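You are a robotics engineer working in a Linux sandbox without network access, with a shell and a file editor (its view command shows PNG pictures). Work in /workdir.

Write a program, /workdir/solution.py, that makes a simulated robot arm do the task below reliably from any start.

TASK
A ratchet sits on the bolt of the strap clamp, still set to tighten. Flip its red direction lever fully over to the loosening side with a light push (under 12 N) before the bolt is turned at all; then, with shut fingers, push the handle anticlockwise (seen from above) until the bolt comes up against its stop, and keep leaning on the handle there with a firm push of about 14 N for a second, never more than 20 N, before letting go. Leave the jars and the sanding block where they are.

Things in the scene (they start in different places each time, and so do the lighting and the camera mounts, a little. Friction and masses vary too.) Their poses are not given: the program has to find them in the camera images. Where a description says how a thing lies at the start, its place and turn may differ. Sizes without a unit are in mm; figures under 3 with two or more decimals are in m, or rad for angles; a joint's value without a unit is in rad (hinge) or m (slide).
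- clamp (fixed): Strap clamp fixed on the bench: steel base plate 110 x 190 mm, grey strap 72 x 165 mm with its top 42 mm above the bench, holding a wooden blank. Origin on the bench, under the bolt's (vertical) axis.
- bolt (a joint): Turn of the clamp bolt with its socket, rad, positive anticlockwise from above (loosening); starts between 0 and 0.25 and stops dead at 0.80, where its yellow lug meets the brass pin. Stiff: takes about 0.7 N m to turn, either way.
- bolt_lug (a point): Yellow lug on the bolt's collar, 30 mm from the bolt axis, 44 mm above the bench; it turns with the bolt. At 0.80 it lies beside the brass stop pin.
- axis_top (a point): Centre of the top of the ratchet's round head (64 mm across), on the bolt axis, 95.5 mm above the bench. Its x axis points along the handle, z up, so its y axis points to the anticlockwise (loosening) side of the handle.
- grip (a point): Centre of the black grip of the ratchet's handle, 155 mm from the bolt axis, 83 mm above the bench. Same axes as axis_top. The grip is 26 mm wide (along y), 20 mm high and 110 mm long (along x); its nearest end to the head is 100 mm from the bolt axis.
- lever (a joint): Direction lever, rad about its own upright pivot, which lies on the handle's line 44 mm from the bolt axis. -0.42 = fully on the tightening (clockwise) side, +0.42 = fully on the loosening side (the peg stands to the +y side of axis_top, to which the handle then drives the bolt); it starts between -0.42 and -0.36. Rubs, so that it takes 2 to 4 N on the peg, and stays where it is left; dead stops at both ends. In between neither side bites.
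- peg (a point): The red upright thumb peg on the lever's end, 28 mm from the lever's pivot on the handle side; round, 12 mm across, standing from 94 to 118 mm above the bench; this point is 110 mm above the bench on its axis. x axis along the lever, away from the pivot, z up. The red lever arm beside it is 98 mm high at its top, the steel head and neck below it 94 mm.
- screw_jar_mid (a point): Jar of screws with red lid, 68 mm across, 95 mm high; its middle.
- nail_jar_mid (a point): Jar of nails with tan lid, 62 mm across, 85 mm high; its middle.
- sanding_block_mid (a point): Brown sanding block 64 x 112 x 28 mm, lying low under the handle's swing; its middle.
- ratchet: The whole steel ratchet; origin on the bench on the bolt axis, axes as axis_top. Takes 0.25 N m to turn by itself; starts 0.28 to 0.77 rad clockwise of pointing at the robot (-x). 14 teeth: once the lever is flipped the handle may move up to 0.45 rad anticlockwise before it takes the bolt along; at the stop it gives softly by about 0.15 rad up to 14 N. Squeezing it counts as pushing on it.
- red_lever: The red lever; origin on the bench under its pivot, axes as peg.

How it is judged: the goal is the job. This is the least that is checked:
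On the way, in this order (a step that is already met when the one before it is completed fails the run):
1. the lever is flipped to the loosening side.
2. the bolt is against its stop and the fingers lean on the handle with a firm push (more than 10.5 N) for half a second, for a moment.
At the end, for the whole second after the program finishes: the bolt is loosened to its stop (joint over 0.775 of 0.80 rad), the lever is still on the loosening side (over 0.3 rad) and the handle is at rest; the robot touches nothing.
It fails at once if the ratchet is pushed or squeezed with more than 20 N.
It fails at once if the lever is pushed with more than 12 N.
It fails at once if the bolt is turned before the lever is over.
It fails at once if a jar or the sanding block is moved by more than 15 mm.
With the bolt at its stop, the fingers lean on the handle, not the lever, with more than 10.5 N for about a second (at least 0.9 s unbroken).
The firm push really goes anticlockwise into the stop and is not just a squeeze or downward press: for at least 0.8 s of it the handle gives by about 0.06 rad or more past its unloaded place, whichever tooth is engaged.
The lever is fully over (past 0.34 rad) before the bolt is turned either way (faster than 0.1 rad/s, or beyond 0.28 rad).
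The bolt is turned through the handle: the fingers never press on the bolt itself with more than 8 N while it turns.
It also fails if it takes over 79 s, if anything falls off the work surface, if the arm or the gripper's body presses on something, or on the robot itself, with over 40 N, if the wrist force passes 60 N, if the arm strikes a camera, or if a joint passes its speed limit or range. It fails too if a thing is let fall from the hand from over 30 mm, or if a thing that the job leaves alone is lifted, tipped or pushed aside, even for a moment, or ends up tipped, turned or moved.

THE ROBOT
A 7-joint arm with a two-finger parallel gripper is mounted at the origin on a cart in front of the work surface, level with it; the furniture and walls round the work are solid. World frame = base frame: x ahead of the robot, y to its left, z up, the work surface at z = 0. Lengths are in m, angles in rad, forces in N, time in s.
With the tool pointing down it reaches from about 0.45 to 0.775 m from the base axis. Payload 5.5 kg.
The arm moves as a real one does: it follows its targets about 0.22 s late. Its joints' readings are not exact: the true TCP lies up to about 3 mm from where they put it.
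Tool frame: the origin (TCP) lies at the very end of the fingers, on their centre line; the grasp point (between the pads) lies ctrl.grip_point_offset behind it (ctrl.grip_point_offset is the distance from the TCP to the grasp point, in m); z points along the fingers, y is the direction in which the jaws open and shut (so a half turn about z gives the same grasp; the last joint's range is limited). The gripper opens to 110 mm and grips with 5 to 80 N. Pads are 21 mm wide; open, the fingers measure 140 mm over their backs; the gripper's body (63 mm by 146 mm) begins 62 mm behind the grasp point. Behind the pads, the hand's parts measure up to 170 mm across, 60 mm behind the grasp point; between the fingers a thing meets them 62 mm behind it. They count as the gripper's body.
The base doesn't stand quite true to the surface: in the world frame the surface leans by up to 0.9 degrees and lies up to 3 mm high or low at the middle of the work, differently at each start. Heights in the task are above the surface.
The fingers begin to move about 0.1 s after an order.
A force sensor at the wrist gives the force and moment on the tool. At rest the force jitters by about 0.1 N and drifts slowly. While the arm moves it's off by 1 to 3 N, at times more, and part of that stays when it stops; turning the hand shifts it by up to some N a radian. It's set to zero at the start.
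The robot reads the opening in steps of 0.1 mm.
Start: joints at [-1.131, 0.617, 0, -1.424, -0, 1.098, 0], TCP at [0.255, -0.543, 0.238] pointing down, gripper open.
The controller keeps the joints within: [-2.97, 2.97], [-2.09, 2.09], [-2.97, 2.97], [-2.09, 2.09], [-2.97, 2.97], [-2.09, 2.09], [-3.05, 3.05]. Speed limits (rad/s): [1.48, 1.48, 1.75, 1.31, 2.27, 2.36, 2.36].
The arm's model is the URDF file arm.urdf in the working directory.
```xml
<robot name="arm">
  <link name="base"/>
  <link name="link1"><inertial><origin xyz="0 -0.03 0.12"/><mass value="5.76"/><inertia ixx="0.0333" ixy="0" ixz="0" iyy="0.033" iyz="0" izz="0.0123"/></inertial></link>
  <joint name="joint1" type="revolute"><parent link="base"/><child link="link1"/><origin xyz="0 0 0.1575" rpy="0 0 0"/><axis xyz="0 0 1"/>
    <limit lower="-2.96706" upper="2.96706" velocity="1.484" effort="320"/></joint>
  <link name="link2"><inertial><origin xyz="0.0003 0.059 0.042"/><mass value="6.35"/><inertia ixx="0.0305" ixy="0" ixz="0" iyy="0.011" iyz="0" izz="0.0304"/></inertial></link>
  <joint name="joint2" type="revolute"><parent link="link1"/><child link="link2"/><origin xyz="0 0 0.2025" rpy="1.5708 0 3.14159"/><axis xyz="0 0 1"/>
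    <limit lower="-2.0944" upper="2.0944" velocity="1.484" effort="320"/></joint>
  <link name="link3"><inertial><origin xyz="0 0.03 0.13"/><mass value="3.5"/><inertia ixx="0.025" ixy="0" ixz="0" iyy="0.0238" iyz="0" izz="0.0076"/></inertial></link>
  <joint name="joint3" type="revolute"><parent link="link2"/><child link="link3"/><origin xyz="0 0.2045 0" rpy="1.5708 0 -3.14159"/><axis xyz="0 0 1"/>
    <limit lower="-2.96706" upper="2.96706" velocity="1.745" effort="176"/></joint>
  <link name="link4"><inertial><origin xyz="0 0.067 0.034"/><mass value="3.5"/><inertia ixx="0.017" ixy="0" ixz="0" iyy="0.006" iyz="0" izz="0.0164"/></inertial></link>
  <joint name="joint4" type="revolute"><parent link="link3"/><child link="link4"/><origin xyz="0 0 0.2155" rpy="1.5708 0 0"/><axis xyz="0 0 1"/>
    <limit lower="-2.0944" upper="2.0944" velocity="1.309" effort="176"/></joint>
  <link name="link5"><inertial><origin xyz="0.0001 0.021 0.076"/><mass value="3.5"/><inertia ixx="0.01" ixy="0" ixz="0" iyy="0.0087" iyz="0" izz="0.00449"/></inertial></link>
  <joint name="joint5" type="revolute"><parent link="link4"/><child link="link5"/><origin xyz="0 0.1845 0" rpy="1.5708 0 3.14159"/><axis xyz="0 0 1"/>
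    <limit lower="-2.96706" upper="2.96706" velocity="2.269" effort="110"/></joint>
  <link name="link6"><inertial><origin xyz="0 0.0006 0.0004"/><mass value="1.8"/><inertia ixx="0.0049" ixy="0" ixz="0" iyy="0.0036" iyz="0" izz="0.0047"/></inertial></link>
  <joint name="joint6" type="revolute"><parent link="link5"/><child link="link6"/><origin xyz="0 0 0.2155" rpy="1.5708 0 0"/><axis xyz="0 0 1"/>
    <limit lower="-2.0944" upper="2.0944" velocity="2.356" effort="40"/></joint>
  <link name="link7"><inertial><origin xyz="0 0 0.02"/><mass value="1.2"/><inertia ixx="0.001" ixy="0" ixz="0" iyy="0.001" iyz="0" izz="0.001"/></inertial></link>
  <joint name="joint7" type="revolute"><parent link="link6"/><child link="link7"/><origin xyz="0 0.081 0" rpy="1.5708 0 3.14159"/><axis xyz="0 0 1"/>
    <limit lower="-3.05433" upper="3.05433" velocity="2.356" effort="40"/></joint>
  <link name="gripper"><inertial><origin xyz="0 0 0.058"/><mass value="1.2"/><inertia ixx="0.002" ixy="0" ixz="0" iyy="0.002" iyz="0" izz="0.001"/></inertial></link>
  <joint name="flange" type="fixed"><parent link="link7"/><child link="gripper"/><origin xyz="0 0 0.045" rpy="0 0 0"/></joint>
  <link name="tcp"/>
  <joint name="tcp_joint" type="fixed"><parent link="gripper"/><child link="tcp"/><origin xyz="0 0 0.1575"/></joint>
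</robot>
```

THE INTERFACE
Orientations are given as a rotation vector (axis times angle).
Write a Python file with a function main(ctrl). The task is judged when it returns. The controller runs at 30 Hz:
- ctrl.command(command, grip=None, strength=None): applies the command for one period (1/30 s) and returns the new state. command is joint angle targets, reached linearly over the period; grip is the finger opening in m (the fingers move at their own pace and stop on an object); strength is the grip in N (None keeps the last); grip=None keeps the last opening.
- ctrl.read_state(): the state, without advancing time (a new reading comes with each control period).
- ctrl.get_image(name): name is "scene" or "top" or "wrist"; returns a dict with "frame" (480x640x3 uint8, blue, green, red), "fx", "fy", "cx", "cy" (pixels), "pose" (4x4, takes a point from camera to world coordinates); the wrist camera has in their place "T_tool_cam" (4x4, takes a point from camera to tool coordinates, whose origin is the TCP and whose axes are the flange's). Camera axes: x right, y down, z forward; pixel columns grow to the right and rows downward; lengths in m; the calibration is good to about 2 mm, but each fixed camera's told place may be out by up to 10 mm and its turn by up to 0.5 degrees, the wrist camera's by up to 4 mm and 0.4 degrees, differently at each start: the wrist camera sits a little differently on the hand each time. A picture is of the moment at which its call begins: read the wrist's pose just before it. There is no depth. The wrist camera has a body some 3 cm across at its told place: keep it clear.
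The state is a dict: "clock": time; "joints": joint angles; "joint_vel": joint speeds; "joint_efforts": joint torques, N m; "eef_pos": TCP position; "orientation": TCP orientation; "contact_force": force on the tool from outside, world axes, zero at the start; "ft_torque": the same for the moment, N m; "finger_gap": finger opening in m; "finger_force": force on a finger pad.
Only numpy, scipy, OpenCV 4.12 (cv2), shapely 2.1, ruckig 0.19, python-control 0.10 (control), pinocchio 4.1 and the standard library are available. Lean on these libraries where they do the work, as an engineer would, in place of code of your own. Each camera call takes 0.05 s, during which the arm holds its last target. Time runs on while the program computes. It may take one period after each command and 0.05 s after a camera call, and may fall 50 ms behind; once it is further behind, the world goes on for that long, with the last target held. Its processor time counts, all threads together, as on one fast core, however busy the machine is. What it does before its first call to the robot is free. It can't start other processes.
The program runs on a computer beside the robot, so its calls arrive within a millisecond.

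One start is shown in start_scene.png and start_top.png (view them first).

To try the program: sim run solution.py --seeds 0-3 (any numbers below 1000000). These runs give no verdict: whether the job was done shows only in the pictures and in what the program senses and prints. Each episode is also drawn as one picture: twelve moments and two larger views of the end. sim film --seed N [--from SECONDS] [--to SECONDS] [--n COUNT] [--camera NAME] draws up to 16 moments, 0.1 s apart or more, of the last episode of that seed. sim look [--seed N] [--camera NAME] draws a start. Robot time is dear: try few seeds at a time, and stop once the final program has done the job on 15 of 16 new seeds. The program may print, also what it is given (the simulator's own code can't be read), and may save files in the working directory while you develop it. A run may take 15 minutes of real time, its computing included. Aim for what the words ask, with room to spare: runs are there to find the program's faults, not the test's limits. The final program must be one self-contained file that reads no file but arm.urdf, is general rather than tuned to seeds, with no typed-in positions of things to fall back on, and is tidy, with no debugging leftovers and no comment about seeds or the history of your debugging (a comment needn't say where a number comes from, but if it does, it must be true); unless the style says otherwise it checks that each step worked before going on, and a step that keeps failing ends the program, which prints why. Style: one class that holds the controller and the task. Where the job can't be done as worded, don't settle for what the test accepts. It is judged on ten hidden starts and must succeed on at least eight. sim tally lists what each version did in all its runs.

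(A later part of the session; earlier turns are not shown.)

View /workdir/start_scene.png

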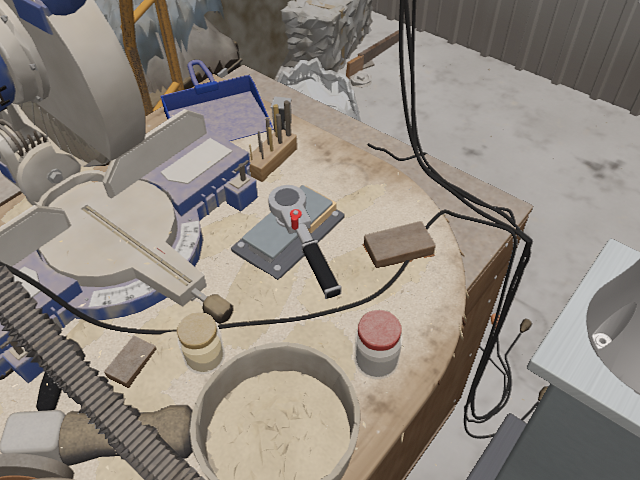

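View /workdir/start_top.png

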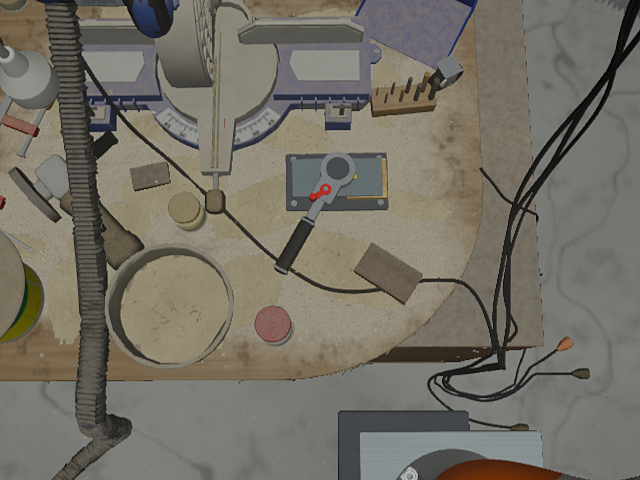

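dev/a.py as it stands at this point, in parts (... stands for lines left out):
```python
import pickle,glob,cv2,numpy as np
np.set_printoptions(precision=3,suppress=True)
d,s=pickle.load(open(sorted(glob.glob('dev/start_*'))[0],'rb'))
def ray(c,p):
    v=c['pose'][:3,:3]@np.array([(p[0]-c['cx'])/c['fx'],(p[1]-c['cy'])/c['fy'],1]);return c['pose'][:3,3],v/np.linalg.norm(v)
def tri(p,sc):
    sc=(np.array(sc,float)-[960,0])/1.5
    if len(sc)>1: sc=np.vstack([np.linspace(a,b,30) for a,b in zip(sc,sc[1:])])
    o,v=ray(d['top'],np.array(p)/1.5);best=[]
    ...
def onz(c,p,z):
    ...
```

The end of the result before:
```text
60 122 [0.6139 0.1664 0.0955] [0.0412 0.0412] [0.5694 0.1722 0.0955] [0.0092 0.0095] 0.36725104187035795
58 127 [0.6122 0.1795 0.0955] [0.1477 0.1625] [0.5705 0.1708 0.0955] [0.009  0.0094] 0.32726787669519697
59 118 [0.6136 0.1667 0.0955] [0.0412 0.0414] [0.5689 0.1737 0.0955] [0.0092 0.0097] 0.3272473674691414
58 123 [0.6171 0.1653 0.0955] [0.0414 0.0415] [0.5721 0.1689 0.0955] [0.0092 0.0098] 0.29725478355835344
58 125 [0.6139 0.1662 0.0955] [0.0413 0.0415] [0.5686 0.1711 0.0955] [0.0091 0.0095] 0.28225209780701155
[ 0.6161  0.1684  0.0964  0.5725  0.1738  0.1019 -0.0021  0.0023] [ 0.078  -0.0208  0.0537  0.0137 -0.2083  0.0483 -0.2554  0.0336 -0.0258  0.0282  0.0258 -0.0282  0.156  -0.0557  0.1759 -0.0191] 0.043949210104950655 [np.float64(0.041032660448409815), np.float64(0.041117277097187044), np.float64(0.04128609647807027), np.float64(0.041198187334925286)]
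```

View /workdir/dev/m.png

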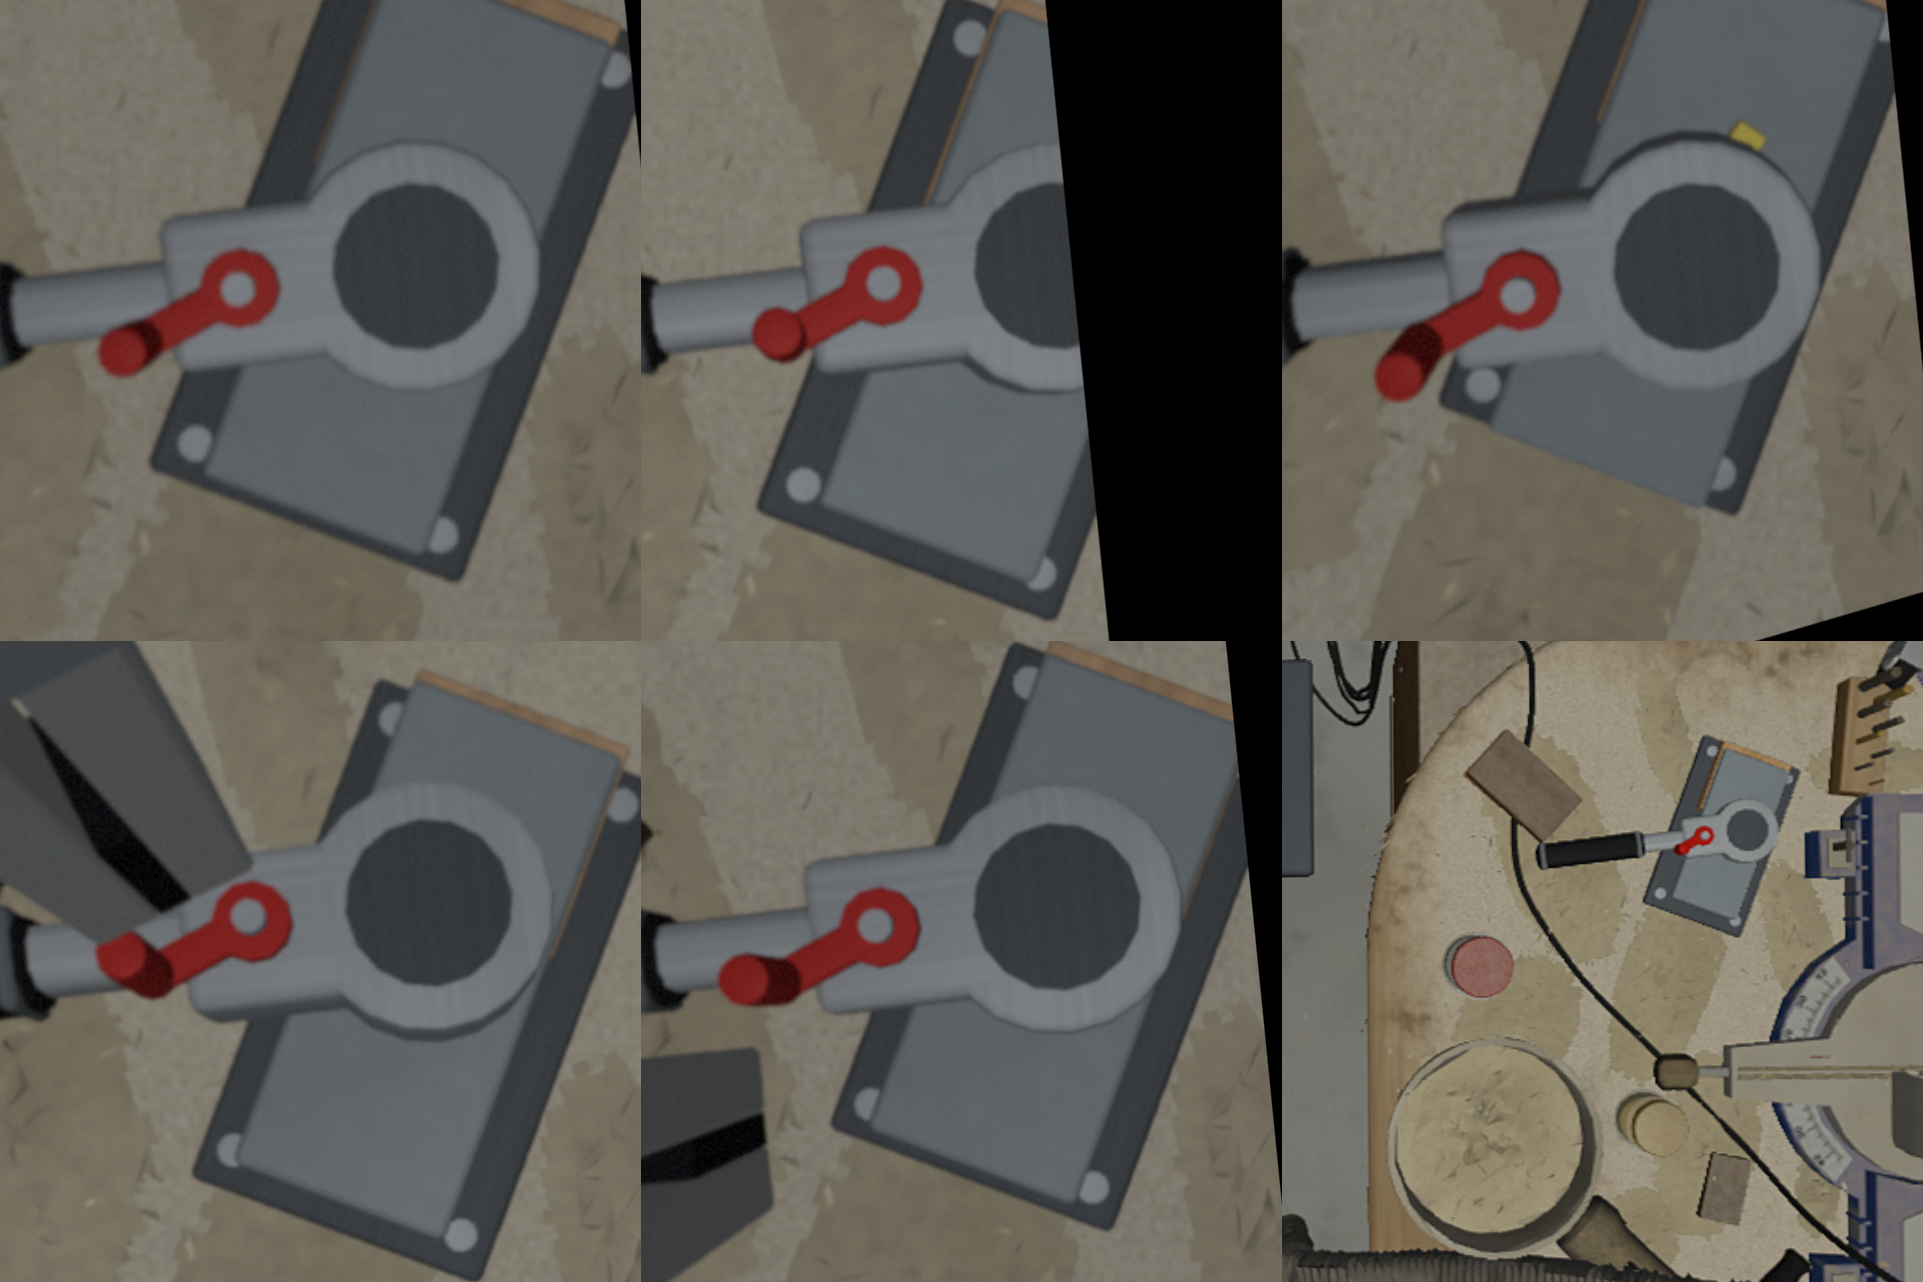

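```bash
cd /workdir; cat > solution.py <<'E'
"""Flip a ratchet's direction lever, then loosen the clamp bolt up to its stop.

1. The top camera finds the ratchet and the tall things round it.
2. Three wrist views fix the ratchet's pose and the wrist camera's place on the hand.
3. The shut fingers nudge the peg over in steps, each checked by the wrist camera.
4. They push the handle round and lean on it at the stop. Where a jar stands in the
   handle's way, the handle is ratcheted back and the bolt is turned in shorter strokes.

The ratchet's frame has x along the handle and y to its anticlockwise (loosening) side.
Lengths are in m, angles in rad, forces in N.
"""
from typing import NamedTuple

import cv2
import numpy as np
import pinocchio as pin
from ruckig import InputParameter, Ruckig, Trajectory
from scipy.ndimage import map_coordinates
from scipy.optimize import least_squares
from scipy.spatial.transform import Rotation
from shapely import MultiPoint, Point, box, union_all
from shapely.affinity import rotate, translate

DT = 1 / 30
ARM_LAG = 0.22

# The ratchet; heights are above the bench.
HEAD_Z, DISC_RADIUS = 0.0955, 0.0206          # the dark disc on top of the head
PIVOT_X, PIVOT_Z = 0.044, 0.101               # the lever's pivot screw
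LEVER_LENGTH, LEVER_Z, LEVER_STOP = 0.028, 0.098, 0.42
PEG_RADIUS, PEG_TOP = 0.006, 0.118
GRIP_X, GRIP_Z, GRIP_HALF_WIDTH = 0.155, 0.083, 0.013
HANDLE_LENGTH, HANDLE_HALF_WIDTH = 0.214, 0.015   # over the steel end cap
TOOTH = 2 * np.pi / 14
BOLT_TRAVEL = 0.80
GIVE = 0.15                                   # of the handle under the firm push

# Round things as tall as the handle: radius of the visible top edge, height, outer radius.
OBSTACLES = {"screw jar": (0.031, 0.095, 0.034),
             "nail jar": (0.028, 0.085, 0.031),
             "tub": (0.104, 0.090, 0.108)}

# The shut fingers' half sizes along the tool's x and y.
FINGER_HALF_WIDTH, FINGER_HALF_THICKNESS = 0.0105, 0.0152


class TaskError(Exception):
    """A step failed and the program has to stop."""


class View(NamedTuple):
    """A picture, its camera matrix, and the world poses of the camera and the tool."""
    frame: np.ndarray
    matrix: np.ndarray
    pose: np.ndarray
    tool: np.ndarray


def turn(angle):
    """Rotation matrix about the vertical."""
    return pin.rpy.rpyToMatrix(0.0, 0.0, float(angle))


def bearing(vector, near):
    """Direction of a vector seen from above, within half a turn of `near`."""
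    return near + (np.arctan2(vector[1], vector[0]) - near + np.pi) % (2 * np.pi) - np.pi


class RatchetTask:
    """Holds the controller and carries out the task."""

    # ---------------------------------------------------------------- vision

    @staticmethod
    def plan_view(view, centre, half, pixel):
        """Resample a view onto the level plane through `centre`.

        Returns the picture and a function from its (column, row) to world points."""
        corner = centre - [half, half, 0]
        basis = np.c_[[pixel, 0, 0], [0, pixel, 0], corner - view.pose[:3, 3]]
        size = round(2 * half / pixel) + 1
        plan = cv2.warpPerspective(view.frame, view.matrix @ view.pose[:3, :3].T @ basis, (size, size),
                                   flags=cv2.INTER_LINEAR | cv2.WARP_INVERSE_MAP,
                                   borderMode=cv2.BORDER_REPLICATE)
        return plan, lambda p: corner + [p[0] * pixel, p[1] * pixel, 0]

    @staticmethod
    def project(view, points):
        """Pixels of world points."""
        p = (points - view.pose[:3, 3]) @ view.pose[:3, :3] @ view.matrix.T
        return p[..., :2] / p[..., 2:]

    @staticmethod
    def slide_to_height(eye, point, z):
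        """The point at height z on the line of sight from `eye` through `point`."""
        return eye + (point - eye) * (z - eye[2]) / (point[2] - eye[2])

    @staticmethod
    def red_mask(picture):
        """Pixels of the lever's strong red."""
        blue, green, red = cv2.split(picture.astype(np.float32))
        return ((red > 2.1 * np.maximum(green, blue)) & (red > green + 15)).astype(np.uint8)

    def find_disc(self, view, guess, reach):
        """Centre of the dark disc on the ratchet's head within `reach` of a guess, or None."""
        pixel, ring = 0.0005, 0.028
        plan, to_world = self.plan_view(view, guess, reach + ring, pixel)
        grey = cv2.GaussianBlur(plan[..., 1], (0, 0), 1.0)
        n = round(ring / pixel)
        radius = np.hypot(*np.mgrid[-n:n + 1, -n:n + 1]) * pixel
        inside, around = radius < DISC_RADIUS, (radius > DISC_RADIUS) & (radius < ring)
        match = cv2.matchTemplate(grey, around.astype(np.uint8), cv2.TM_CCOEFF_NORMED,
                                  mask=(inside | around).astype(np.uint8))
        _, score, _, (col, row) = cv2.minMaxLoc(np.nan_to_num(match, posinf=0, neginf=0))
        if score < 0.6:
            return None
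        patch = grey[row:row + 2 * n + 1, col:col + 2 * n + 1]
        dark = (patch < (np.median(patch[inside]) + np.median(patch[around])) / 2) & (inside | around)
        contours, _ = cv2.findContours(dark.astype(np.uint8), cv2.RETR_EXTERNAL, cv2.CHAIN_APPROX_NONE)
        centre, diameters, _ = cv2.fitEllipse(max(contours, key=len))
        if np.abs(np.array(diameters) * pixel / 2 - DISC_RADIUS).max() > 0.003:
            return None
        return to_world(np.add(centre, (col, row)))

    def find_pivot(self, view, guess):
        """Centre of the pivot screw, the hole in the red lever, near a guess, or None."""
        pixel = 0.00025
        plan, to_world = self.plan_view(view, guess, 0.035, pixel)
        contours, tree = cv2.findContours(self.red_mask(plan), cv2.RETR_CCOMP, cv2.CHAIN_APPROX_NONE)
        for index, contour in enumerate(contours):
            if tree[0, index, 3] >= 0 and 4e-5 < cv2.contourArea(contour) * pixel ** 2 < 1.3e-4:
                return to_world(cv2.fitEllipse(contour)[0])
        return None

    def find_ratchet(self, view):
        """Rough bolt axis and handle direction: a red lever between a black grip and a dark disc."""
        grey = np.log(cv2.GaussianBlur(view.frame[..., 1], (0, 0), 0.7) + 8.0)
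        yaws = np.pi + np.arange(-1.6, 1.6, 0.02)
        turns = Rotation.from_euler("z", yaws[:, None]).as_matrix()

        def darkness(origin, start, y):
            """Of a line beside the handle's, for each handle direction."""
            line = np.array([[x - start, y, GRIP_Z - origin[2]] for x in np.linspace(0.112, 0.198, 12)])
            pixels = self.project(view, origin + line @ turns.transpose(0, 2, 1))
            return -map_coordinates(grey, (pixels[..., 1], pixels[..., 0]), order=1, mode="nearest").mean(1)

        def grip_direction(origin, start):
            score = (np.mean([darkness(origin, start, y) for y in (-0.008, 0, 0.008)], axis=0)
                     - np.mean([darkness(origin, start, y) for y in (-0.019, 0.019)], axis=0))
            return yaws[score.argmax()], score.max()

        found = []
        eye = view.pose[:3, 3]
        _, _, stats, centres = cv2.connectedComponentsWithStats(self.red_mask(view.frame))
        for area, centre in zip(stats[1:, cv2.CC_STAT_AREA], centres[1:]):
            if not 40 < area < 400:
                continue
            sight = view.pose[:3, :3] @ np.linalg.solve(view.matrix, np.r_[centre, 1])
            lever = self.slide_to_height(eye, eye + sight, PIVOT_Z)
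            lever_x = PIVOT_X + LEVER_LENGTH / 2
            yaw, _ = grip_direction(lever, lever_x)
            axis = self.find_disc(view, lever + turn(yaw) @ [-lever_x, 0, HEAD_Z - PIVOT_Z], 0.025)
            if axis is not None:
                yaw, score = grip_direction(axis, 0.0)
                found.append((score, yaw, axis))
        if not found:
            return None
        _, yaw, axis = max(found, key=lambda candidate: candidate[0])
        return axis, yaw

    def find_obstacle(self, view, name, axis):
        """Centre of a round top edge of known size near the ratchet, and how well it shows (0 to 1)."""
        edge_radius, height, _ = OBSTACLES[name]
        pixel = 0.002
        plan, to_world = self.plan_view(view, np.r_[axis[:2], height], 0.5, pixel)
        picture = np.log(plan.astype(np.float32) + 8)
        dx, dy = cv2.Sobel(picture, -1, 1, 0), cv2.Sobel(picture, -1, 0, 1)
        strength = (dx * dx + dy * dy).mean(2) + 0.05
        # Doubled-angle edge directions match a circle whichever of its sides is the brighter.
        edge_cos, edge_sin = (dx * dx - dy * dy).mean(2) / strength, (2 * dx * dy).mean(2) / strength
        n = round(edge_radius / pixel) + 3
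        rows, cols = np.mgrid[-n:n + 1, -n:n + 1]
        ring = np.exp(-0.5 * ((np.hypot(rows, cols) - edge_radius / pixel) / 0.8) ** 2)
        ring /= ring.sum()
        angle = 2 * np.arctan2(rows, cols)
        score = cv2.filter2D(edge_cos, -1, ring * np.cos(angle)) + cv2.filter2D(edge_sin, -1, ring * np.sin(angle))
        blue, green, red = cv2.split(cv2.blur(picture, (n, n)))
        reddish = red - green > 0.3
        score *= reddish if name == "screw jar" else ~reddish & (red - blue > 0.1)
        _, best, _, centre = cv2.minMaxLoc(score)
        return to_world(centre), best
E
cat > dev/c.py <<'E'
import sys,time;sys.path.insert(0,'.')
from solution import *
import pickle,glob
np.set_printoptions(precision=3,suppress=True,linewidth=150)
d,s=pickle.load(open(sorted(glob.glob('dev/start_*'))[0],'rb'));c=d['top']
K=np.array([[c['fx'],0,c['cx']],[0,c['fy'],c['cy']],[0,0,1]])
T=RatchetTask.__new__(RatchetTask);ims=[]
for i in range(48):
    f=cv2.imread(f'dev/top/{i}.png');v=View(f,K,c['pose'],None);t=time.process_time()
    r=T.find_ratchet(v);g=f.copy()
    if r is None: print(i,'NONE');ims.append(g[100:390,130:470]);continue
    a,y=r;o=[]
    P=lambda p:tuple(T.project(v,p).round().astype(int).tolist())
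    cv2.line(g,P(a),P(a+turn(y)@[.214,0,-.012]),(0,255,0))
    for n in OBSTACLES:
        p,sc=T.find_obstacle(v,n,a);o.append(sc)
        cv2.polylines(g,[np.array([P(p+turn(k)@[OBSTACLES[n][2],0,0]) for k in np.linspace(0,6.28,40)])],1,(255,255,0))
    print(i,a,round(y-np.pi,2),np.array(o),round(time.process_time()-t,2));ims.append(g[100:390,130:470])
for k in (0,1): cv2.imwrite(f'dev/m{k}.png',np.vstack([np.hstack(ims[k*24+i*6:k*24+i*6+6]) for i in range(4)]))
E
python3 dev/c.py
```

View /workdir/dev/m0.png

View /workdir/dev/m1.png

```text
0 [0.581 0.158 0.095] -0.14 [0.807 0.601 0.768] 0.55
1 [0.518 0.257 0.095] -0.1 [0.811 0.663 0.796] 0.46
2 [0.62  0.098 0.095] -0.6 [0.788 0.56  0.673] 0.39
3 [0.595 0.113 0.095] -0.34 [0.806 0.655 0.7  ] 0.35
4 [0.57  0.09  0.095] -0.68 [0.809 0.636 0.706] 0.36
5 [0.604 0.115 0.095] -0.82 [0.76  0.638 0.645] 0.37
6 [0.518 0.121 0.095] -0.48 [0.809 0.678 0.691] 0.37
7 [0.615 0.197 0.095] -0.7 [0.808 0.669 0.796] 0.34
8 [0.507 0.183 0.095] -0.48 [0.749 0.691 0.7  ] 0.39
9 [0.574 0.142 0.095] -0.16 [0.806 0.656 0.689] 0.34
10 [0.585 0.177 0.095] -0.78 [0.664 0.775 0.663] 0.35
11 [0.569 0.08  0.095] -0.44 [0.83  0.671 0.748] 0.42
12 [0.552 0.144 0.095] -0.58 [0.805 0.693 0.677] 0.35
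13 [0.592 0.09  0.095] -0.26 [0.623 0.719 0.761] 0.35
14 [0.515 0.226 0.095] -0.08 [0.857 0.707 0.77 ] 0.36
15 [0.55  0.075 0.095] -1.1 [0.54  0.691 0.66 ] 0.41
16 [0.574 0.191 0.095] -0.68 [0.797 0.651 0.678] 0.34
17 [0.595 0.188 0.095] -0.54 [0.073 0.712 0.778] 0.44
18 [0.493 0.131 0.095] -0.64 [0.738 0.565 0.694] 0.44
19 [0.578 0.081 0.095] -0.76 [0.508 0.733 0.638] 0.44
20 [0.604 0.135 0.095] -0.82 [0.828 0.634 0.694] 0.47
21 [0.584 0.239 0.095] -0.34 [0.767 0.686 0.67 ] 0.5
22 [0.543 0.195 0.095] -0.24 [0.777 0.692 0.665] 0.48
23 [0.497 0.259 0.095] -0.46 [0.775 0.453 0.662] 0.47
24 [0.536 0.147 0.095] -0.48 [0.765 0.685 0.757] 0.37
25 [0.609 0.117 0.095] -0.88 [0.781 0.719 0.682] 0.42
26 [0.524 0.171 0.095] -0.46 [0.778 0.571 0.68 ] 0.41
27 [0.576 0.216 0.095] -0.72 [0.79  0.636 0.673] 0.39
28 [0.602 0.256 0.095] -0.04 [0.799 0.691 0.777] 0.42
29 [0.477 0.12  0.095] -0.62 [0.797 0.724 0.697] 0.47
30 [0.515 0.066 0.095] -0.76 [0.812 0.695 0.602] 0.39
31 [0.56  0.12  0.095] -0.9 [0.782 0.666 0.688] 0.38
32 [0.534 0.138 0.095] -0.38 [0.819 0.686 0.692] 0.37
33 [0.511 0.048 0.095] -1.04 [0.795 0.697 0.513] 0.36
34 [0.632 0.079 0.095] -0.36 [0.    0.682 0.694] 0.36
35 [0.52  0.288 0.095] 0.06 [0.289 0.701 0.723] 0.43
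36 [0.499 0.088 0.095] -0.68 [0.351 0.646 0.698] 0.48
37 [0.562 0.229 0.095] -0.46 [0.792 0.728 0.692] 0.44
38 [0.523 0.054 0.095] -0.58 [0.827 0.685 0.573] 0.43
39 [0.529 0.115 0.095] -0.44 [0.777 0.61  0.678] 0.42
40 [0.556 0.086 0.095] -0.9 [0.827 0.707 0.7  ] 0.42
41 [0.53  0.109 0.095] -0.32 [0.816 0.593 0.746] 0.46
42 [0.505 0.107 0.095] -0.8 [0.601 0.676 0.722] 0.42
43 [0.504 0.092 0.095] -0.76 [0.804 0.69  0.703] 0.42
44 [0.523 0.221 0.096] -0.28 [0.828 0.555 0.705] 0.44
45 [0.56  0.102 0.095] -0.7 [0.825 0.54  0.704] 0.44
46 [0.582 0.085 0.095] -0.68 [0.822 0.764 0.754] 0.46
47 [0.564 0.153 0.095] -0.44 [0.789 0.658 0.79 ] 0.45
```

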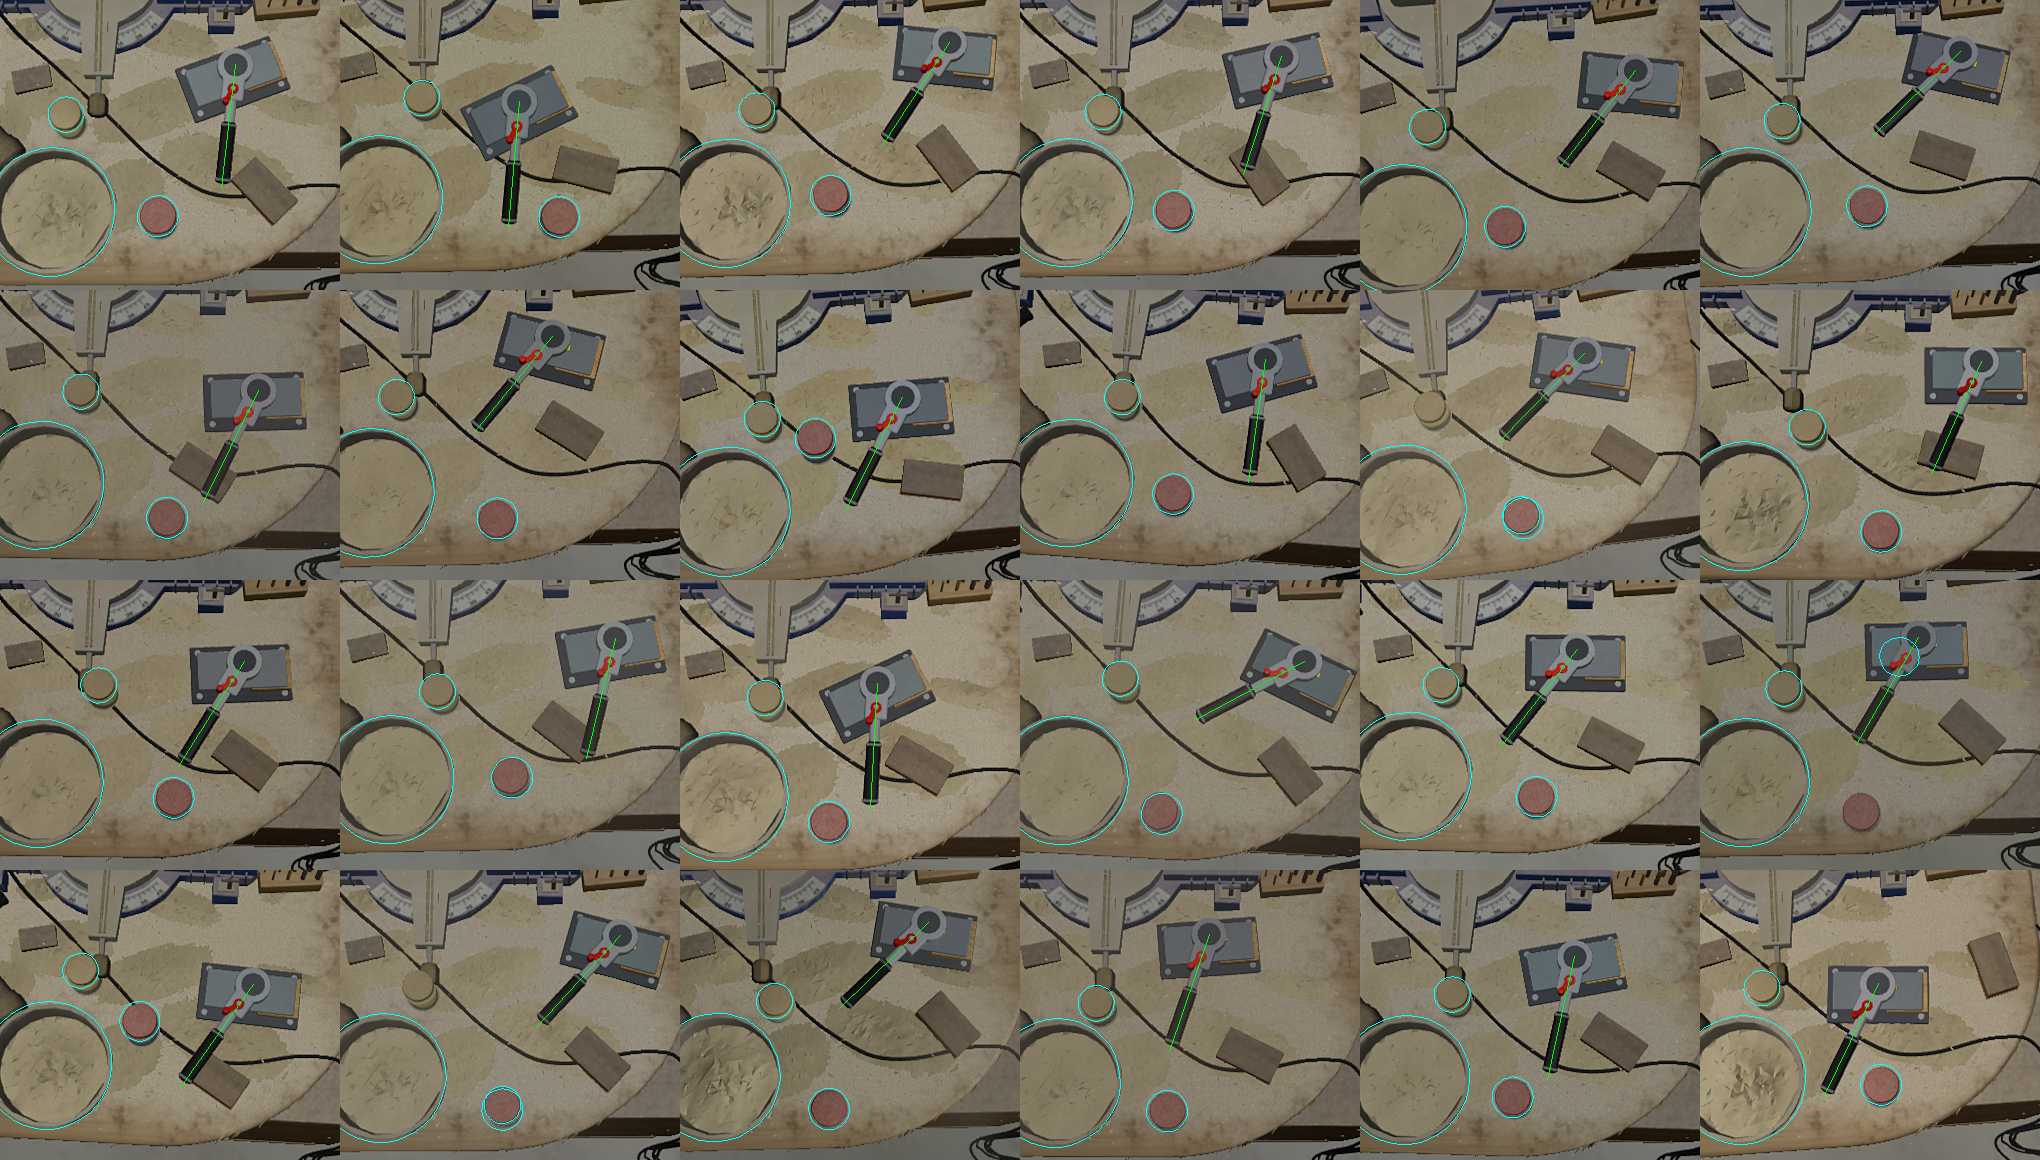

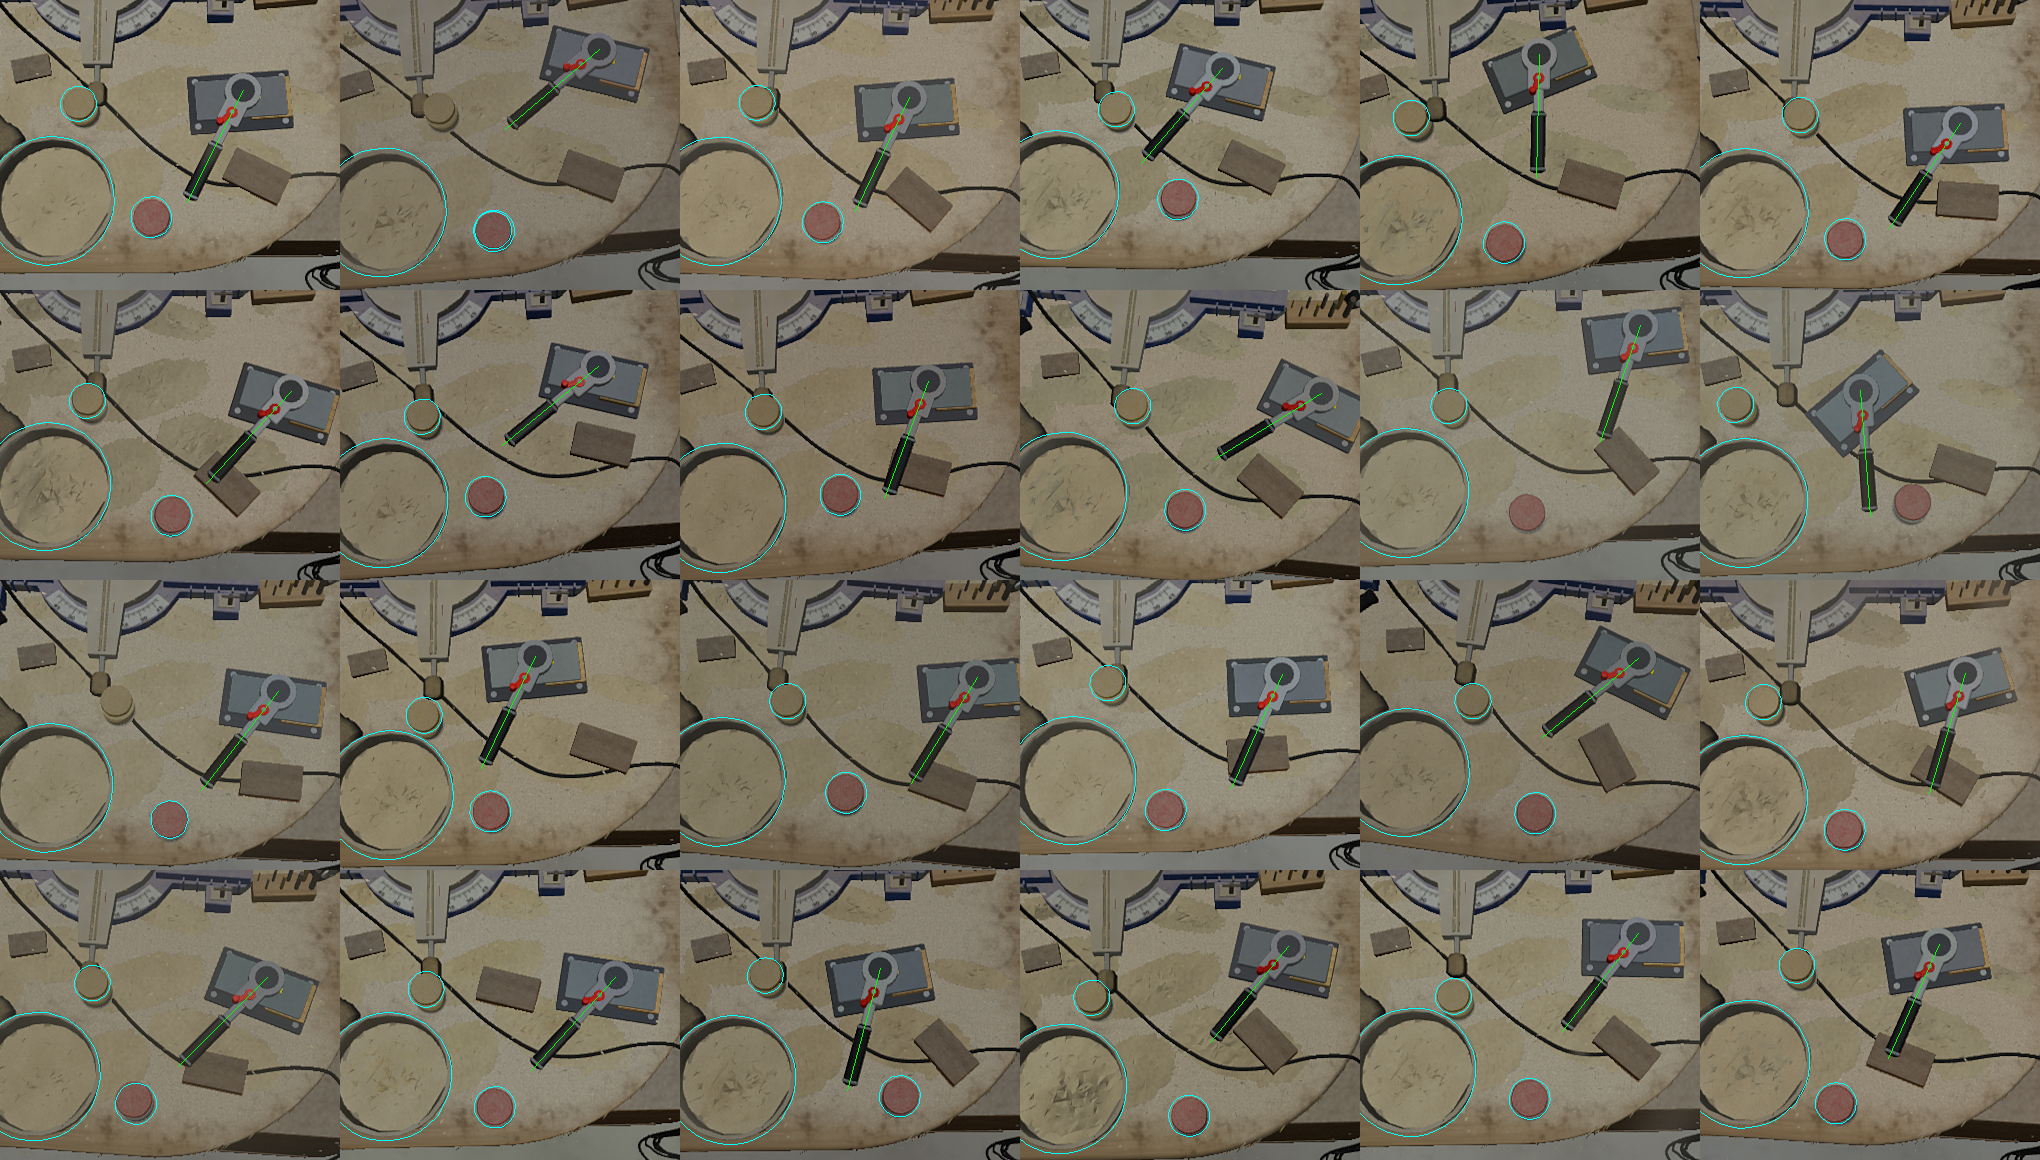

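```bash
cd /workdir; python3 - <<'E'
s=open('solution.py').read()
s=s.replace('''        reddish = red - green > 0.3
        score *= reddish if name == "screw jar" else ~reddish & (red - blue > 0.1)
''','''        redder_than_yellow = (red - green) - (green - blue) > 0.1
        score *= redder_than_yellow if name == "screw jar" else ~redder_than_yellow & (red - blue > 0.1)
''')
s=s.replace('''from typing import NamedTuple
''','''from collections import deque
from typing import NamedTuple
''')
s=s.replace("from shapely import MultiPoint, Point, box, union_all","from shapely import LineString, Point, Polygon, box, union_all")
s=s.replace('''ARM_LAG = 0.22
''','''ARM_LAG = 0.22
WRIST_TO_TCP = 0.2835
MIN_WRIST_REACH = 0.45                        # from the base axis; keeps the elbow off its limit
''')
s=s.replace('''0.0105, 0.0152
''','''0.0105, 0.0152

# Heights of the fingertips, and the room left round them and the handle.
CLEAR_Z, PEG_PUSH_Z, GRIP_PUSH_Z = 0.140, 0.106, 0.072
ENTRY_GAP, SWING_GAP = 0.007, 0.006

LEVER_FORCE_LIMIT = 7.5
LEVER_OVER = 0.385
STOP_FORCE, LEAN_FORCE, LEAN_TIME = 10.0, 14.0, 1.2
''')
s=s.replace('''    """Holds the controller and carries out the task."""
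''','''    """Holds the controller and carries out the task.

    Near the ratchet the hand's place is (yaw, x, y, height): the TCP in the frame that the
    ratchet has when its handle points along `yaw`, with the fingers' backs facing along y."""

    def __init__(self, ctrl):
        self.model = pin.buildModelFromUrdf("arm.urdf")
        self.data = self.model.createData()
        self.ctrl = ctrl
        self.state = ctrl.read_state()
        self.joints = np.array(self.state["joints"])      # last joint targets
        self.hand = None                                  # last commanded place of the hand
        self.hand_trail = deque(maxlen=round(ARM_LAG / DT))
        self.forces = deque(maxlen=8)
        self.force_zero = np.zeros(3)
        self.camera_shift = np.zeros(3)                   # error of the wrist camera's told place
        self.axis = None                                  # the bench under the bolt's axis
        self.handle = None                                # direction of the handle
        self.obstacles = None                             # outlines, relative to the axis

    # ---------------------------------------------------------------- motion

    def solve_ik(self, position, rotation):
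        """Joint angles for a tool pose, near the last targets and with joint 3 left as it is."""
        q, free, tcp = self.joints.copy(), [0, 1, 3, 4, 5, 6], self.model.getFrameId("tcp")
        for _ in range(80):
            pin.framesForwardKinematics(self.model, self.data, q)
            pose = self.data.oMf[tcp]
            error = np.r_[position - pose.translation, pin.log3(rotation @ pose.rotation.T)]
            if np.abs(error).max() < 1e-6:
                if np.all(np.abs(q) < self.model.upperPositionLimit - 0.02):
                    return q
                break
            jacobian = pin.computeFrameJacobian(self.model, self.data, q, tcp, pin.LOCAL_WORLD_ALIGNED)
            step = np.linalg.lstsq(jacobian[:, free], error, rcond=None)[0]
            q[free] += step * min(1.0, 0.3 / np.abs(step).max())
        raise TaskError(f"the arm cannot reach {np.round(position, 3)}")

    def joints_for(self, hand):
        """Joint angles for a place of the hand; close to the base the wrist leans away from it."""
        yaw, x, y, z = hand
        shortfall = MIN_WRIST_REACH - (np.hypot(*self.axis[:2]) - x)
        lean = np.arcsin(np.clip(shortfall / WRIST_TO_TCP, 0.0, 0.5))
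        return self.solve_ik(self.axis + turn(yaw) @ [x, y, z], pin.rpy.rpyToMatrix(np.pi, -lean, yaw))

    def send(self, joints):
        """One control period, with the fingers shut."""
        self.joints = joints
        self.state = self.ctrl.command(joints, grip=0.0, strength=60.0)
        self.forces.append(np.array(self.state["contact_force"]))

    def put_hand(self, hand):
        self.hand = np.array(hand, float)
        self.hand_trail.append(self.hand)
        self.send(self.joints_for(self.hand))

    def halt(self):
        """Stop where the lagging arm is now, rather than at its last target."""
        self.put_hand(self.hand_trail[0])

    def wait(self, seconds):
        for _ in range(round(seconds / DT)):
            self.put_hand(self.hand)

    @staticmethod
    def profile(start, goal, speed, acceleration):
        """A smooth straight move from rest to rest, one point per period."""
        request, trajectory = InputParameter(1), Trajectory(1)
        span = np.maximum(np.abs(goal - start), 1e-4)
        request.current_position, request.target_position = [0.0], [1.0]
        request.max_velocity = [np.min(speed / span)]
        request.max_acceleration = [np.min(acceleration / span)]
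        request.max_jerk = [10 * np.min(acceleration / span)]
        Ruckig(1).calculate(request, trajectory)
        for t in np.arange(DT, trajectory.duration + DT, DT):
            yield start + (goal - start) * trajectory.at_time(min(t, trajectory.duration))[0][0]

    def move_joints(self, goal):
        for joints in self.profile(self.joints, goal, 0.7 * self.model.velocityLimit, 2.5):
            self.send(joints)

    def glide(self, goal, speed, limit):
        """Move the hand; halts and returns False if the force passes `limit`."""
        for hand in self.profile(self.hand, np.array(goal), speed * np.array([6.0, 1, 1, 1]),
                                 np.array([3.0, 0.6, 0.6, 0.6])):
            self.put_hand(hand)
            if np.linalg.norm(self.force()) > limit:
                self.halt()
                return False
        return True

    def travel(self, goal, speed=0.2):
        """Move the hand through what should be free space."""
        if not self.glide(goal, speed, 10.0):
            self.glide(np.r_[self.hand[:3], CLEAR_Z], 0.1, np.inf)
            raise TaskError("the hand met something on its way")

    def zero_force(self):
        """Let the arm come to rest, touching nothing, and take the force there as zero."""
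        self.wait(0.6)
        self.force_zero = np.mean(self.forces, axis=0)

    def force(self):
        """The force that the fingers exert, lightly smoothed, in the ratchet's axes."""
        return turn(self.hand[0]).T @ (self.force_zero - np.mean(list(self.forces)[-3:], axis=0))
''')
s=s.replace('''    # ---------------------------------------------------------------- vision
''','''    # ---------------------------------------------------------------- vision

    def take_view(self, name):
        state = self.ctrl.read_state()
        image = self.ctrl.get_image(name)
        tool = pin.SE3(pin.exp3(np.array(state["orientation"])), np.array(state["eef_pos"])).homogeneous
        if name == "wrist":
            pose = tool @ image["T_tool_cam"]
            pose[:3, 3] += tool[:3, :3] @ self.camera_shift
        else:
            pose = np.array(image["pose"])
        matrix = np.array([[image["fx"], 0, image["cx"]], [0, image["fy"], image["cy"]], [0, 0, 1]])
        return View(image["frame"], matrix, pose, tool)
''')
s+='''
    def find_head(self, view, reach):
        """The disc's and the pivot screw's centres in a wrist view, or None."""
        disc = self.find_disc(view, self.axis + [0, 0, HEAD_Z], reach)
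        if disc is None:
            return None
        pivot = self.find_pivot(view, disc + turn(self.handle) @ [PIVOT_X, 0, PIVOT_Z - HEAD_Z])
        if pivot is None or abs(np.hypot(*(pivot - disc)[:2]) - PIVOT_X) > 0.004:
            return None
        return disc, pivot

    def see_head(self, reach):
        """A wrist view and the disc and the pivot screw in it."""
        for _ in range(3):
            view = self.take_view("wrist")
            head = self.find_head(view, reach)
            if head is not None:
                return view, *head
        raise TaskError("the wrist camera does not see the ratchet's head")

    def lever_direction(self, view, pivot, handle):
        """The lever's angle: that at which its arm and peg cover most of the red in the view."""
        eye, level = view.pose[:3, 3], pivot[2] + LEVER_Z - PIVOT_Z
        plan, to_world = self.plan_view(view, np.r_[pivot[:2], level], 0.06, 0.00025)
        contours, _ = cv2.findContours(self.red_mask(plan), cv2.RETR_EXTERNAL, cv2.CHAIN_APPROX_SIMPLE)
        red = Polygon([to_world(p)[:2] for p in max(contours, key=cv2.contourArea)[:, 0]]).buffer(0)
        growth = (eye[2] - level) / (eye[2] - level - (PEG_TOP - LEVER_Z))

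        def cover(angle):
            foot = pivot[:2] + (turn(handle + angle) @ [LEVER_LENGTH, 0, 0])[:2]
            top = eye[:2] + (foot - eye[:2]) * growth
            peg = (Point(foot).buffer(PEG_RADIUS, 4) | Point(top).buffer(PEG_RADIUS * growth, 4)).convex_hull
            return ((peg | LineString([pivot[:2], foot]).buffer(0.0045, 2)) & red).area

        coarse = max(np.arange(-0.6, 0.61, 0.05), key=cover)
        return max(coarse + np.arange(-0.05, 0.051, 0.005), key=cover)

    def see_lever(self):
        """Update the handle's direction from the wrist camera and return the lever's angle."""
        view, disc, pivot = self.see_head(0.01)
        self.handle = bearing(pivot - disc, self.handle)
        return self.lever_direction(view, pivot, self.handle)

    # ---------------------------------------------------------------- finding things

    def survey_bench(self):
        """Rough ratchet pose, and the obstacles relative to it, from the top camera."""
        for _ in range(3):
            view = self.take_view("top")
            ratchet = self.find_ratchet(view)
            if ratchet is None:
                missing = ["ratchet"]
                continue
            self.axis, self.handle = ratchet[0] - [0, 0, HEAD_Z], ratchet[1]
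            found = {name: self.find_obstacle(view, name, self.axis) for name in OBSTACLES}
            missing = [name for name, (_, score) in found.items() if score < 0.3]
            if not missing:
                self.obstacles = union_all([Point((centre - self.axis)[:2]).buffer(OBSTACLES[name][2])
                                            for name, (centre, _) in found.items()])
                return
        raise TaskError("the top camera does not find the " + " or the ".join(missing))

    def survey_ratchet(self):
        """Fit the ratchet's pose and the wrist camera's sideways shift to three wrist views."""
        # The arm swings round drawn in and raised, well inside the cables that hang by the bench.
        for direction in (self.joints[0] + 0.45, bearing(self.axis, 0.0) - 0.2):
            self.move_joints(self.solve_ik(turn(direction) @ [MIN_WRIST_REACH, 0, 0.28],
                                           pin.rpy.rpyToMatrix(np.pi, 0.0, direction + np.pi)))
        sightings = []
        for twist, x, y, z in ((-1.1, 0.04, -0.02, 0.19), (0.0, 0.075, 0.045, 0.17), (0.0, 0.07, -0.04, 0.15)):
            self.hand = np.array([self.handle + twist, x, y, z])
            self.move_joints(self.joints_for(self.hand))
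            self.wait(0.4)
            sightings.append(self.see_head(0.035))

        def misfit(unknowns):
            axis, handle, shift = unknowns[:3], unknowns[3], np.r_[unknowns[4:], 0]
            points = axis + [0, 0, HEAD_Z], axis + turn(handle) @ [PIVOT_X, 0, PIVOT_Z]
            errors = []
            for view, *seen in sightings:
                moved = view.tool[:3, :3] @ shift
                for point, sighted in zip(points, seen):
                    errors.extend((self.slide_to_height(view.pose[:3, 3] + moved, sighted + moved, point[2])
                                   - point)[:2])
            return 1000 * np.array(errors)

        fit = least_squares(misfit, np.r_[self.axis, self.handle, 0, 0])
        if np.abs(fit.fun).max() > 1.5 or abs(fit.x[2]) > 0.015:
            raise TaskError("the wrist views of the ratchet do not agree")
        self.axis, self.handle, self.camera_shift = fit.x[:3], fit.x[3], np.r_[fit.x[4:], 0]
        print(f"bolt axis at {self.axis.round(4)}, handle {self.handle - np.pi:+.2f} rad from the robot")

    def free_swing(self, side):
        """The furthest direction that the handle can swing to: side +1 anticlockwise, -1 clockwise."""
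        outline = box(0, -HANDLE_HALF_WIDTH, HANDLE_LENGTH, HANDLE_HALF_WIDTH)
        angles = self.handle + side * np.arange(0.0, 1.8, 0.005)
        for angle, following in zip(angles, angles[1:]):
            if rotate(outline, following, (0, 0), use_radians=True).distance(self.obstacles) < SWING_GAP:
                return angle
        return angles[-1]
'''
s=s.replace("rotate, translate","rotate")
open('solution.py','w').write(s)
E
cat >> dev/c.py <<'E'
sh,log=pickle.load(open('dev/p1.pk','rb'))
class C:
    def read_state(s): return s.x[0]
    def get_image(s,n): return s.x[1][n]
c=C();c.x=sh[0];T=RatchetTask(c);T.survey_bench();print(T.axis,T.handle)
for k in (1,3,4,5):
    c.x=sh[k];t=time.process_time();print(T.see_lever(),T.handle,time.process_time()-t)
for i in range(48):
    d['top']['frame']=cv2.imread(f'dev/top/{i}.png');c.x=(s,d);T.survey_bench();a,b=T.free_swing(1)-T.handle,T.free_swing(-1)-T.handle
    if a<1.5 or b>-.4: print(i,round(a,2),round(b,2))
E
python3 dev/c.py | cut -c1-80
```

```text
0 [0.581 0.158 0.095] -0.14 [0.807 0.601 0.768] 0.61
1 [0.518 0.257 0.095] -0.1 [0.811 0.663 0.796] 0.46
2 [0.62  0.098 0.095] -0.6 [0.788 0.56  0.673] 0.44
3 [0.595 0.113 0.095] -0.34 [0.806 0.655 0.7  ] 0.46
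4 [0.57  0.09  0.095] -0.68 [0.809 0.636 0.706] 0.47
5 [0.604 0.115 0.095] -0.82 [0.76  0.638 0.645] 0.49
6 [0.518 0.121 0.095] -0.48 [0.809 0.678 0.691] 0.46
7 [0.615 0.197 0.095] -0.7 [0.808 0.669 0.796] 0.46
8 [0.507 0.183 0.095] -0.48 [0.749 0.691 0.7  ] 0.51
9 [0.574 0.142 0.095] -0.16 [0.806 0.656 0.689] 0.46
10 [0.585 0.177 0.095] -0.78 [0.82  0.633 0.663] 0.47
11 [0.569 0.08  0.095] -0.44 [0.83  0.671 0.748] 0.53
12 [0.552 0.144 0.095] -0.58 [0.805 0.693 0.677] 0.47
13 [0.592 0.09  0.095] -0.26 [0.812 0.719 0.761] 0.46
14 [0.515 0.226 0.095] -0.08 [0.857 0.707 0.77 ] 0.49
15 [0.55  0.075 0.095] -1.1 [0.806 0.691 0.66 ] 0.47
16 [0.574 0.191 0.095] -0.68 [0.797 0.651 0.678] 0.47
17 [0.595 0.188 0.095] -0.54 [0.842 0.712 0.778] 0.46
18 [0.493 0.131 0.095] -0.64 [0.738 0.565 0.694] 0.47
19 [0.578 0.081 0.095] -0.76 [0.798 0.584 0.638] 0.46
20 [0.604 0.135 0.095] -0.82 [0.828 0.634 0.694] 0.47
21 [0.584 0.239 0.095] -0.34 [0.767 0.686 0.67 ] 0.49
22 [0.543 0.195 0.095] -0.24 [0.777 0.692 0.665] 0.46
23 [0.497 0.259 0.095] -0.46 [0.775 0.453 0.662] 0.49
24 [0.536 0.147 0.095] -0.48 [0.765 0.685 0.757] 0.48
25 [0.609 0.117 0.095] -0.88 [0.781 0.657 0.682] 0.49
26 [0.524 0.171 0.095] -0.46 [0.778 0.571 0.68 ] 0.5
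27 [0.576 0.216 0.095] -0.72 [0.79  0.636 0.673] 0.47
28 [0.602 0.256 0.095] -0.04 [0.799 0.691 0.777] 0.49
29 [0.477 0.12  0.095] -0.62 [0.797 0.724 0.697] 0.5
30 [0.515 0.066 0.095] -0.76 [0.812 0.695 0.602] 0.47
31 [0.56  0.12  0.095] -0.9 [0.782 0.666 0.688] 0.49
32 [0.534 0.138 0.095] -0.38 [0.819 0.686 0.692] 0.5
33 [0.511 0.048 0.095] -1.04 [0.795 0.697 0.513] 0.48
34 [0.632 0.079 0.095] -0.36 [0.824 0.682 0.694] 0.48
35 [0.52  0.288 0.095] 0.06 [0.806 0.701 0.723] 0.48
36 [0.499 0.088 0.095] -0.68 [0.797 0.645 0.698] 0.52
37 [0.562 0.229 0.095] -0.46 [0.792 0.728 0.692] 0.47
38 [0.523 0.054 0.095] -0.58 [0.827 0.685 0.573] 0.46
39 [0.529 0.115 0.095] -0.44 [0.777 0.61  0.678] 0.47
40 [0.556 0.086 0.095] -0.9 [0.827 0.707 0.7  ] 0.4
41 [0.53  0.109 0.095] -0.32 [0.816 0.593 0.746] 0.42
42 [0.505 0.107 0.095] -0.8 [0.796 0.676 0.722] 0.36
43 [0.504 0.092 0.095] -0.76 [0.804 0.69  0.703] 0.42
44 [0.523 0.221 0.096] -0.28 [0.828 0.555 0.705] 0.47
45 [0.56  0.102 0.095] -0.7 [0.825 0.54  0.704] 0.47
46 [0.582 0.085 0.095] -0.68 [0.822 0.764 0.754] 0.48
47 [0.564 0.153 0.095] -0.44 [0.789 0.658 0.79 ] 0.46
[ 0.623  0.169 -0.   ] 3.0015926535897943
-0.37999999999999984 3.019788307331165 0.08015938400000167
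-0.3749999999999998 3.0203091139847764 0.07353992499999862
-0.3999999999999998 3.0210661614517322 0.07543219400000112
-0.39499999999999985 3.019624707807324 0.0732978899999992
1 0.15 -0.46
8 1.8 -0.32
14 1.8 -0.12
18 1.8 -0.36
23 0.15 -0.06
27 0.16 -0.23
32 1.8 -0.12
35 0.08 -0.41
37 1.8 -0.4
44 0.15 -0.38
```

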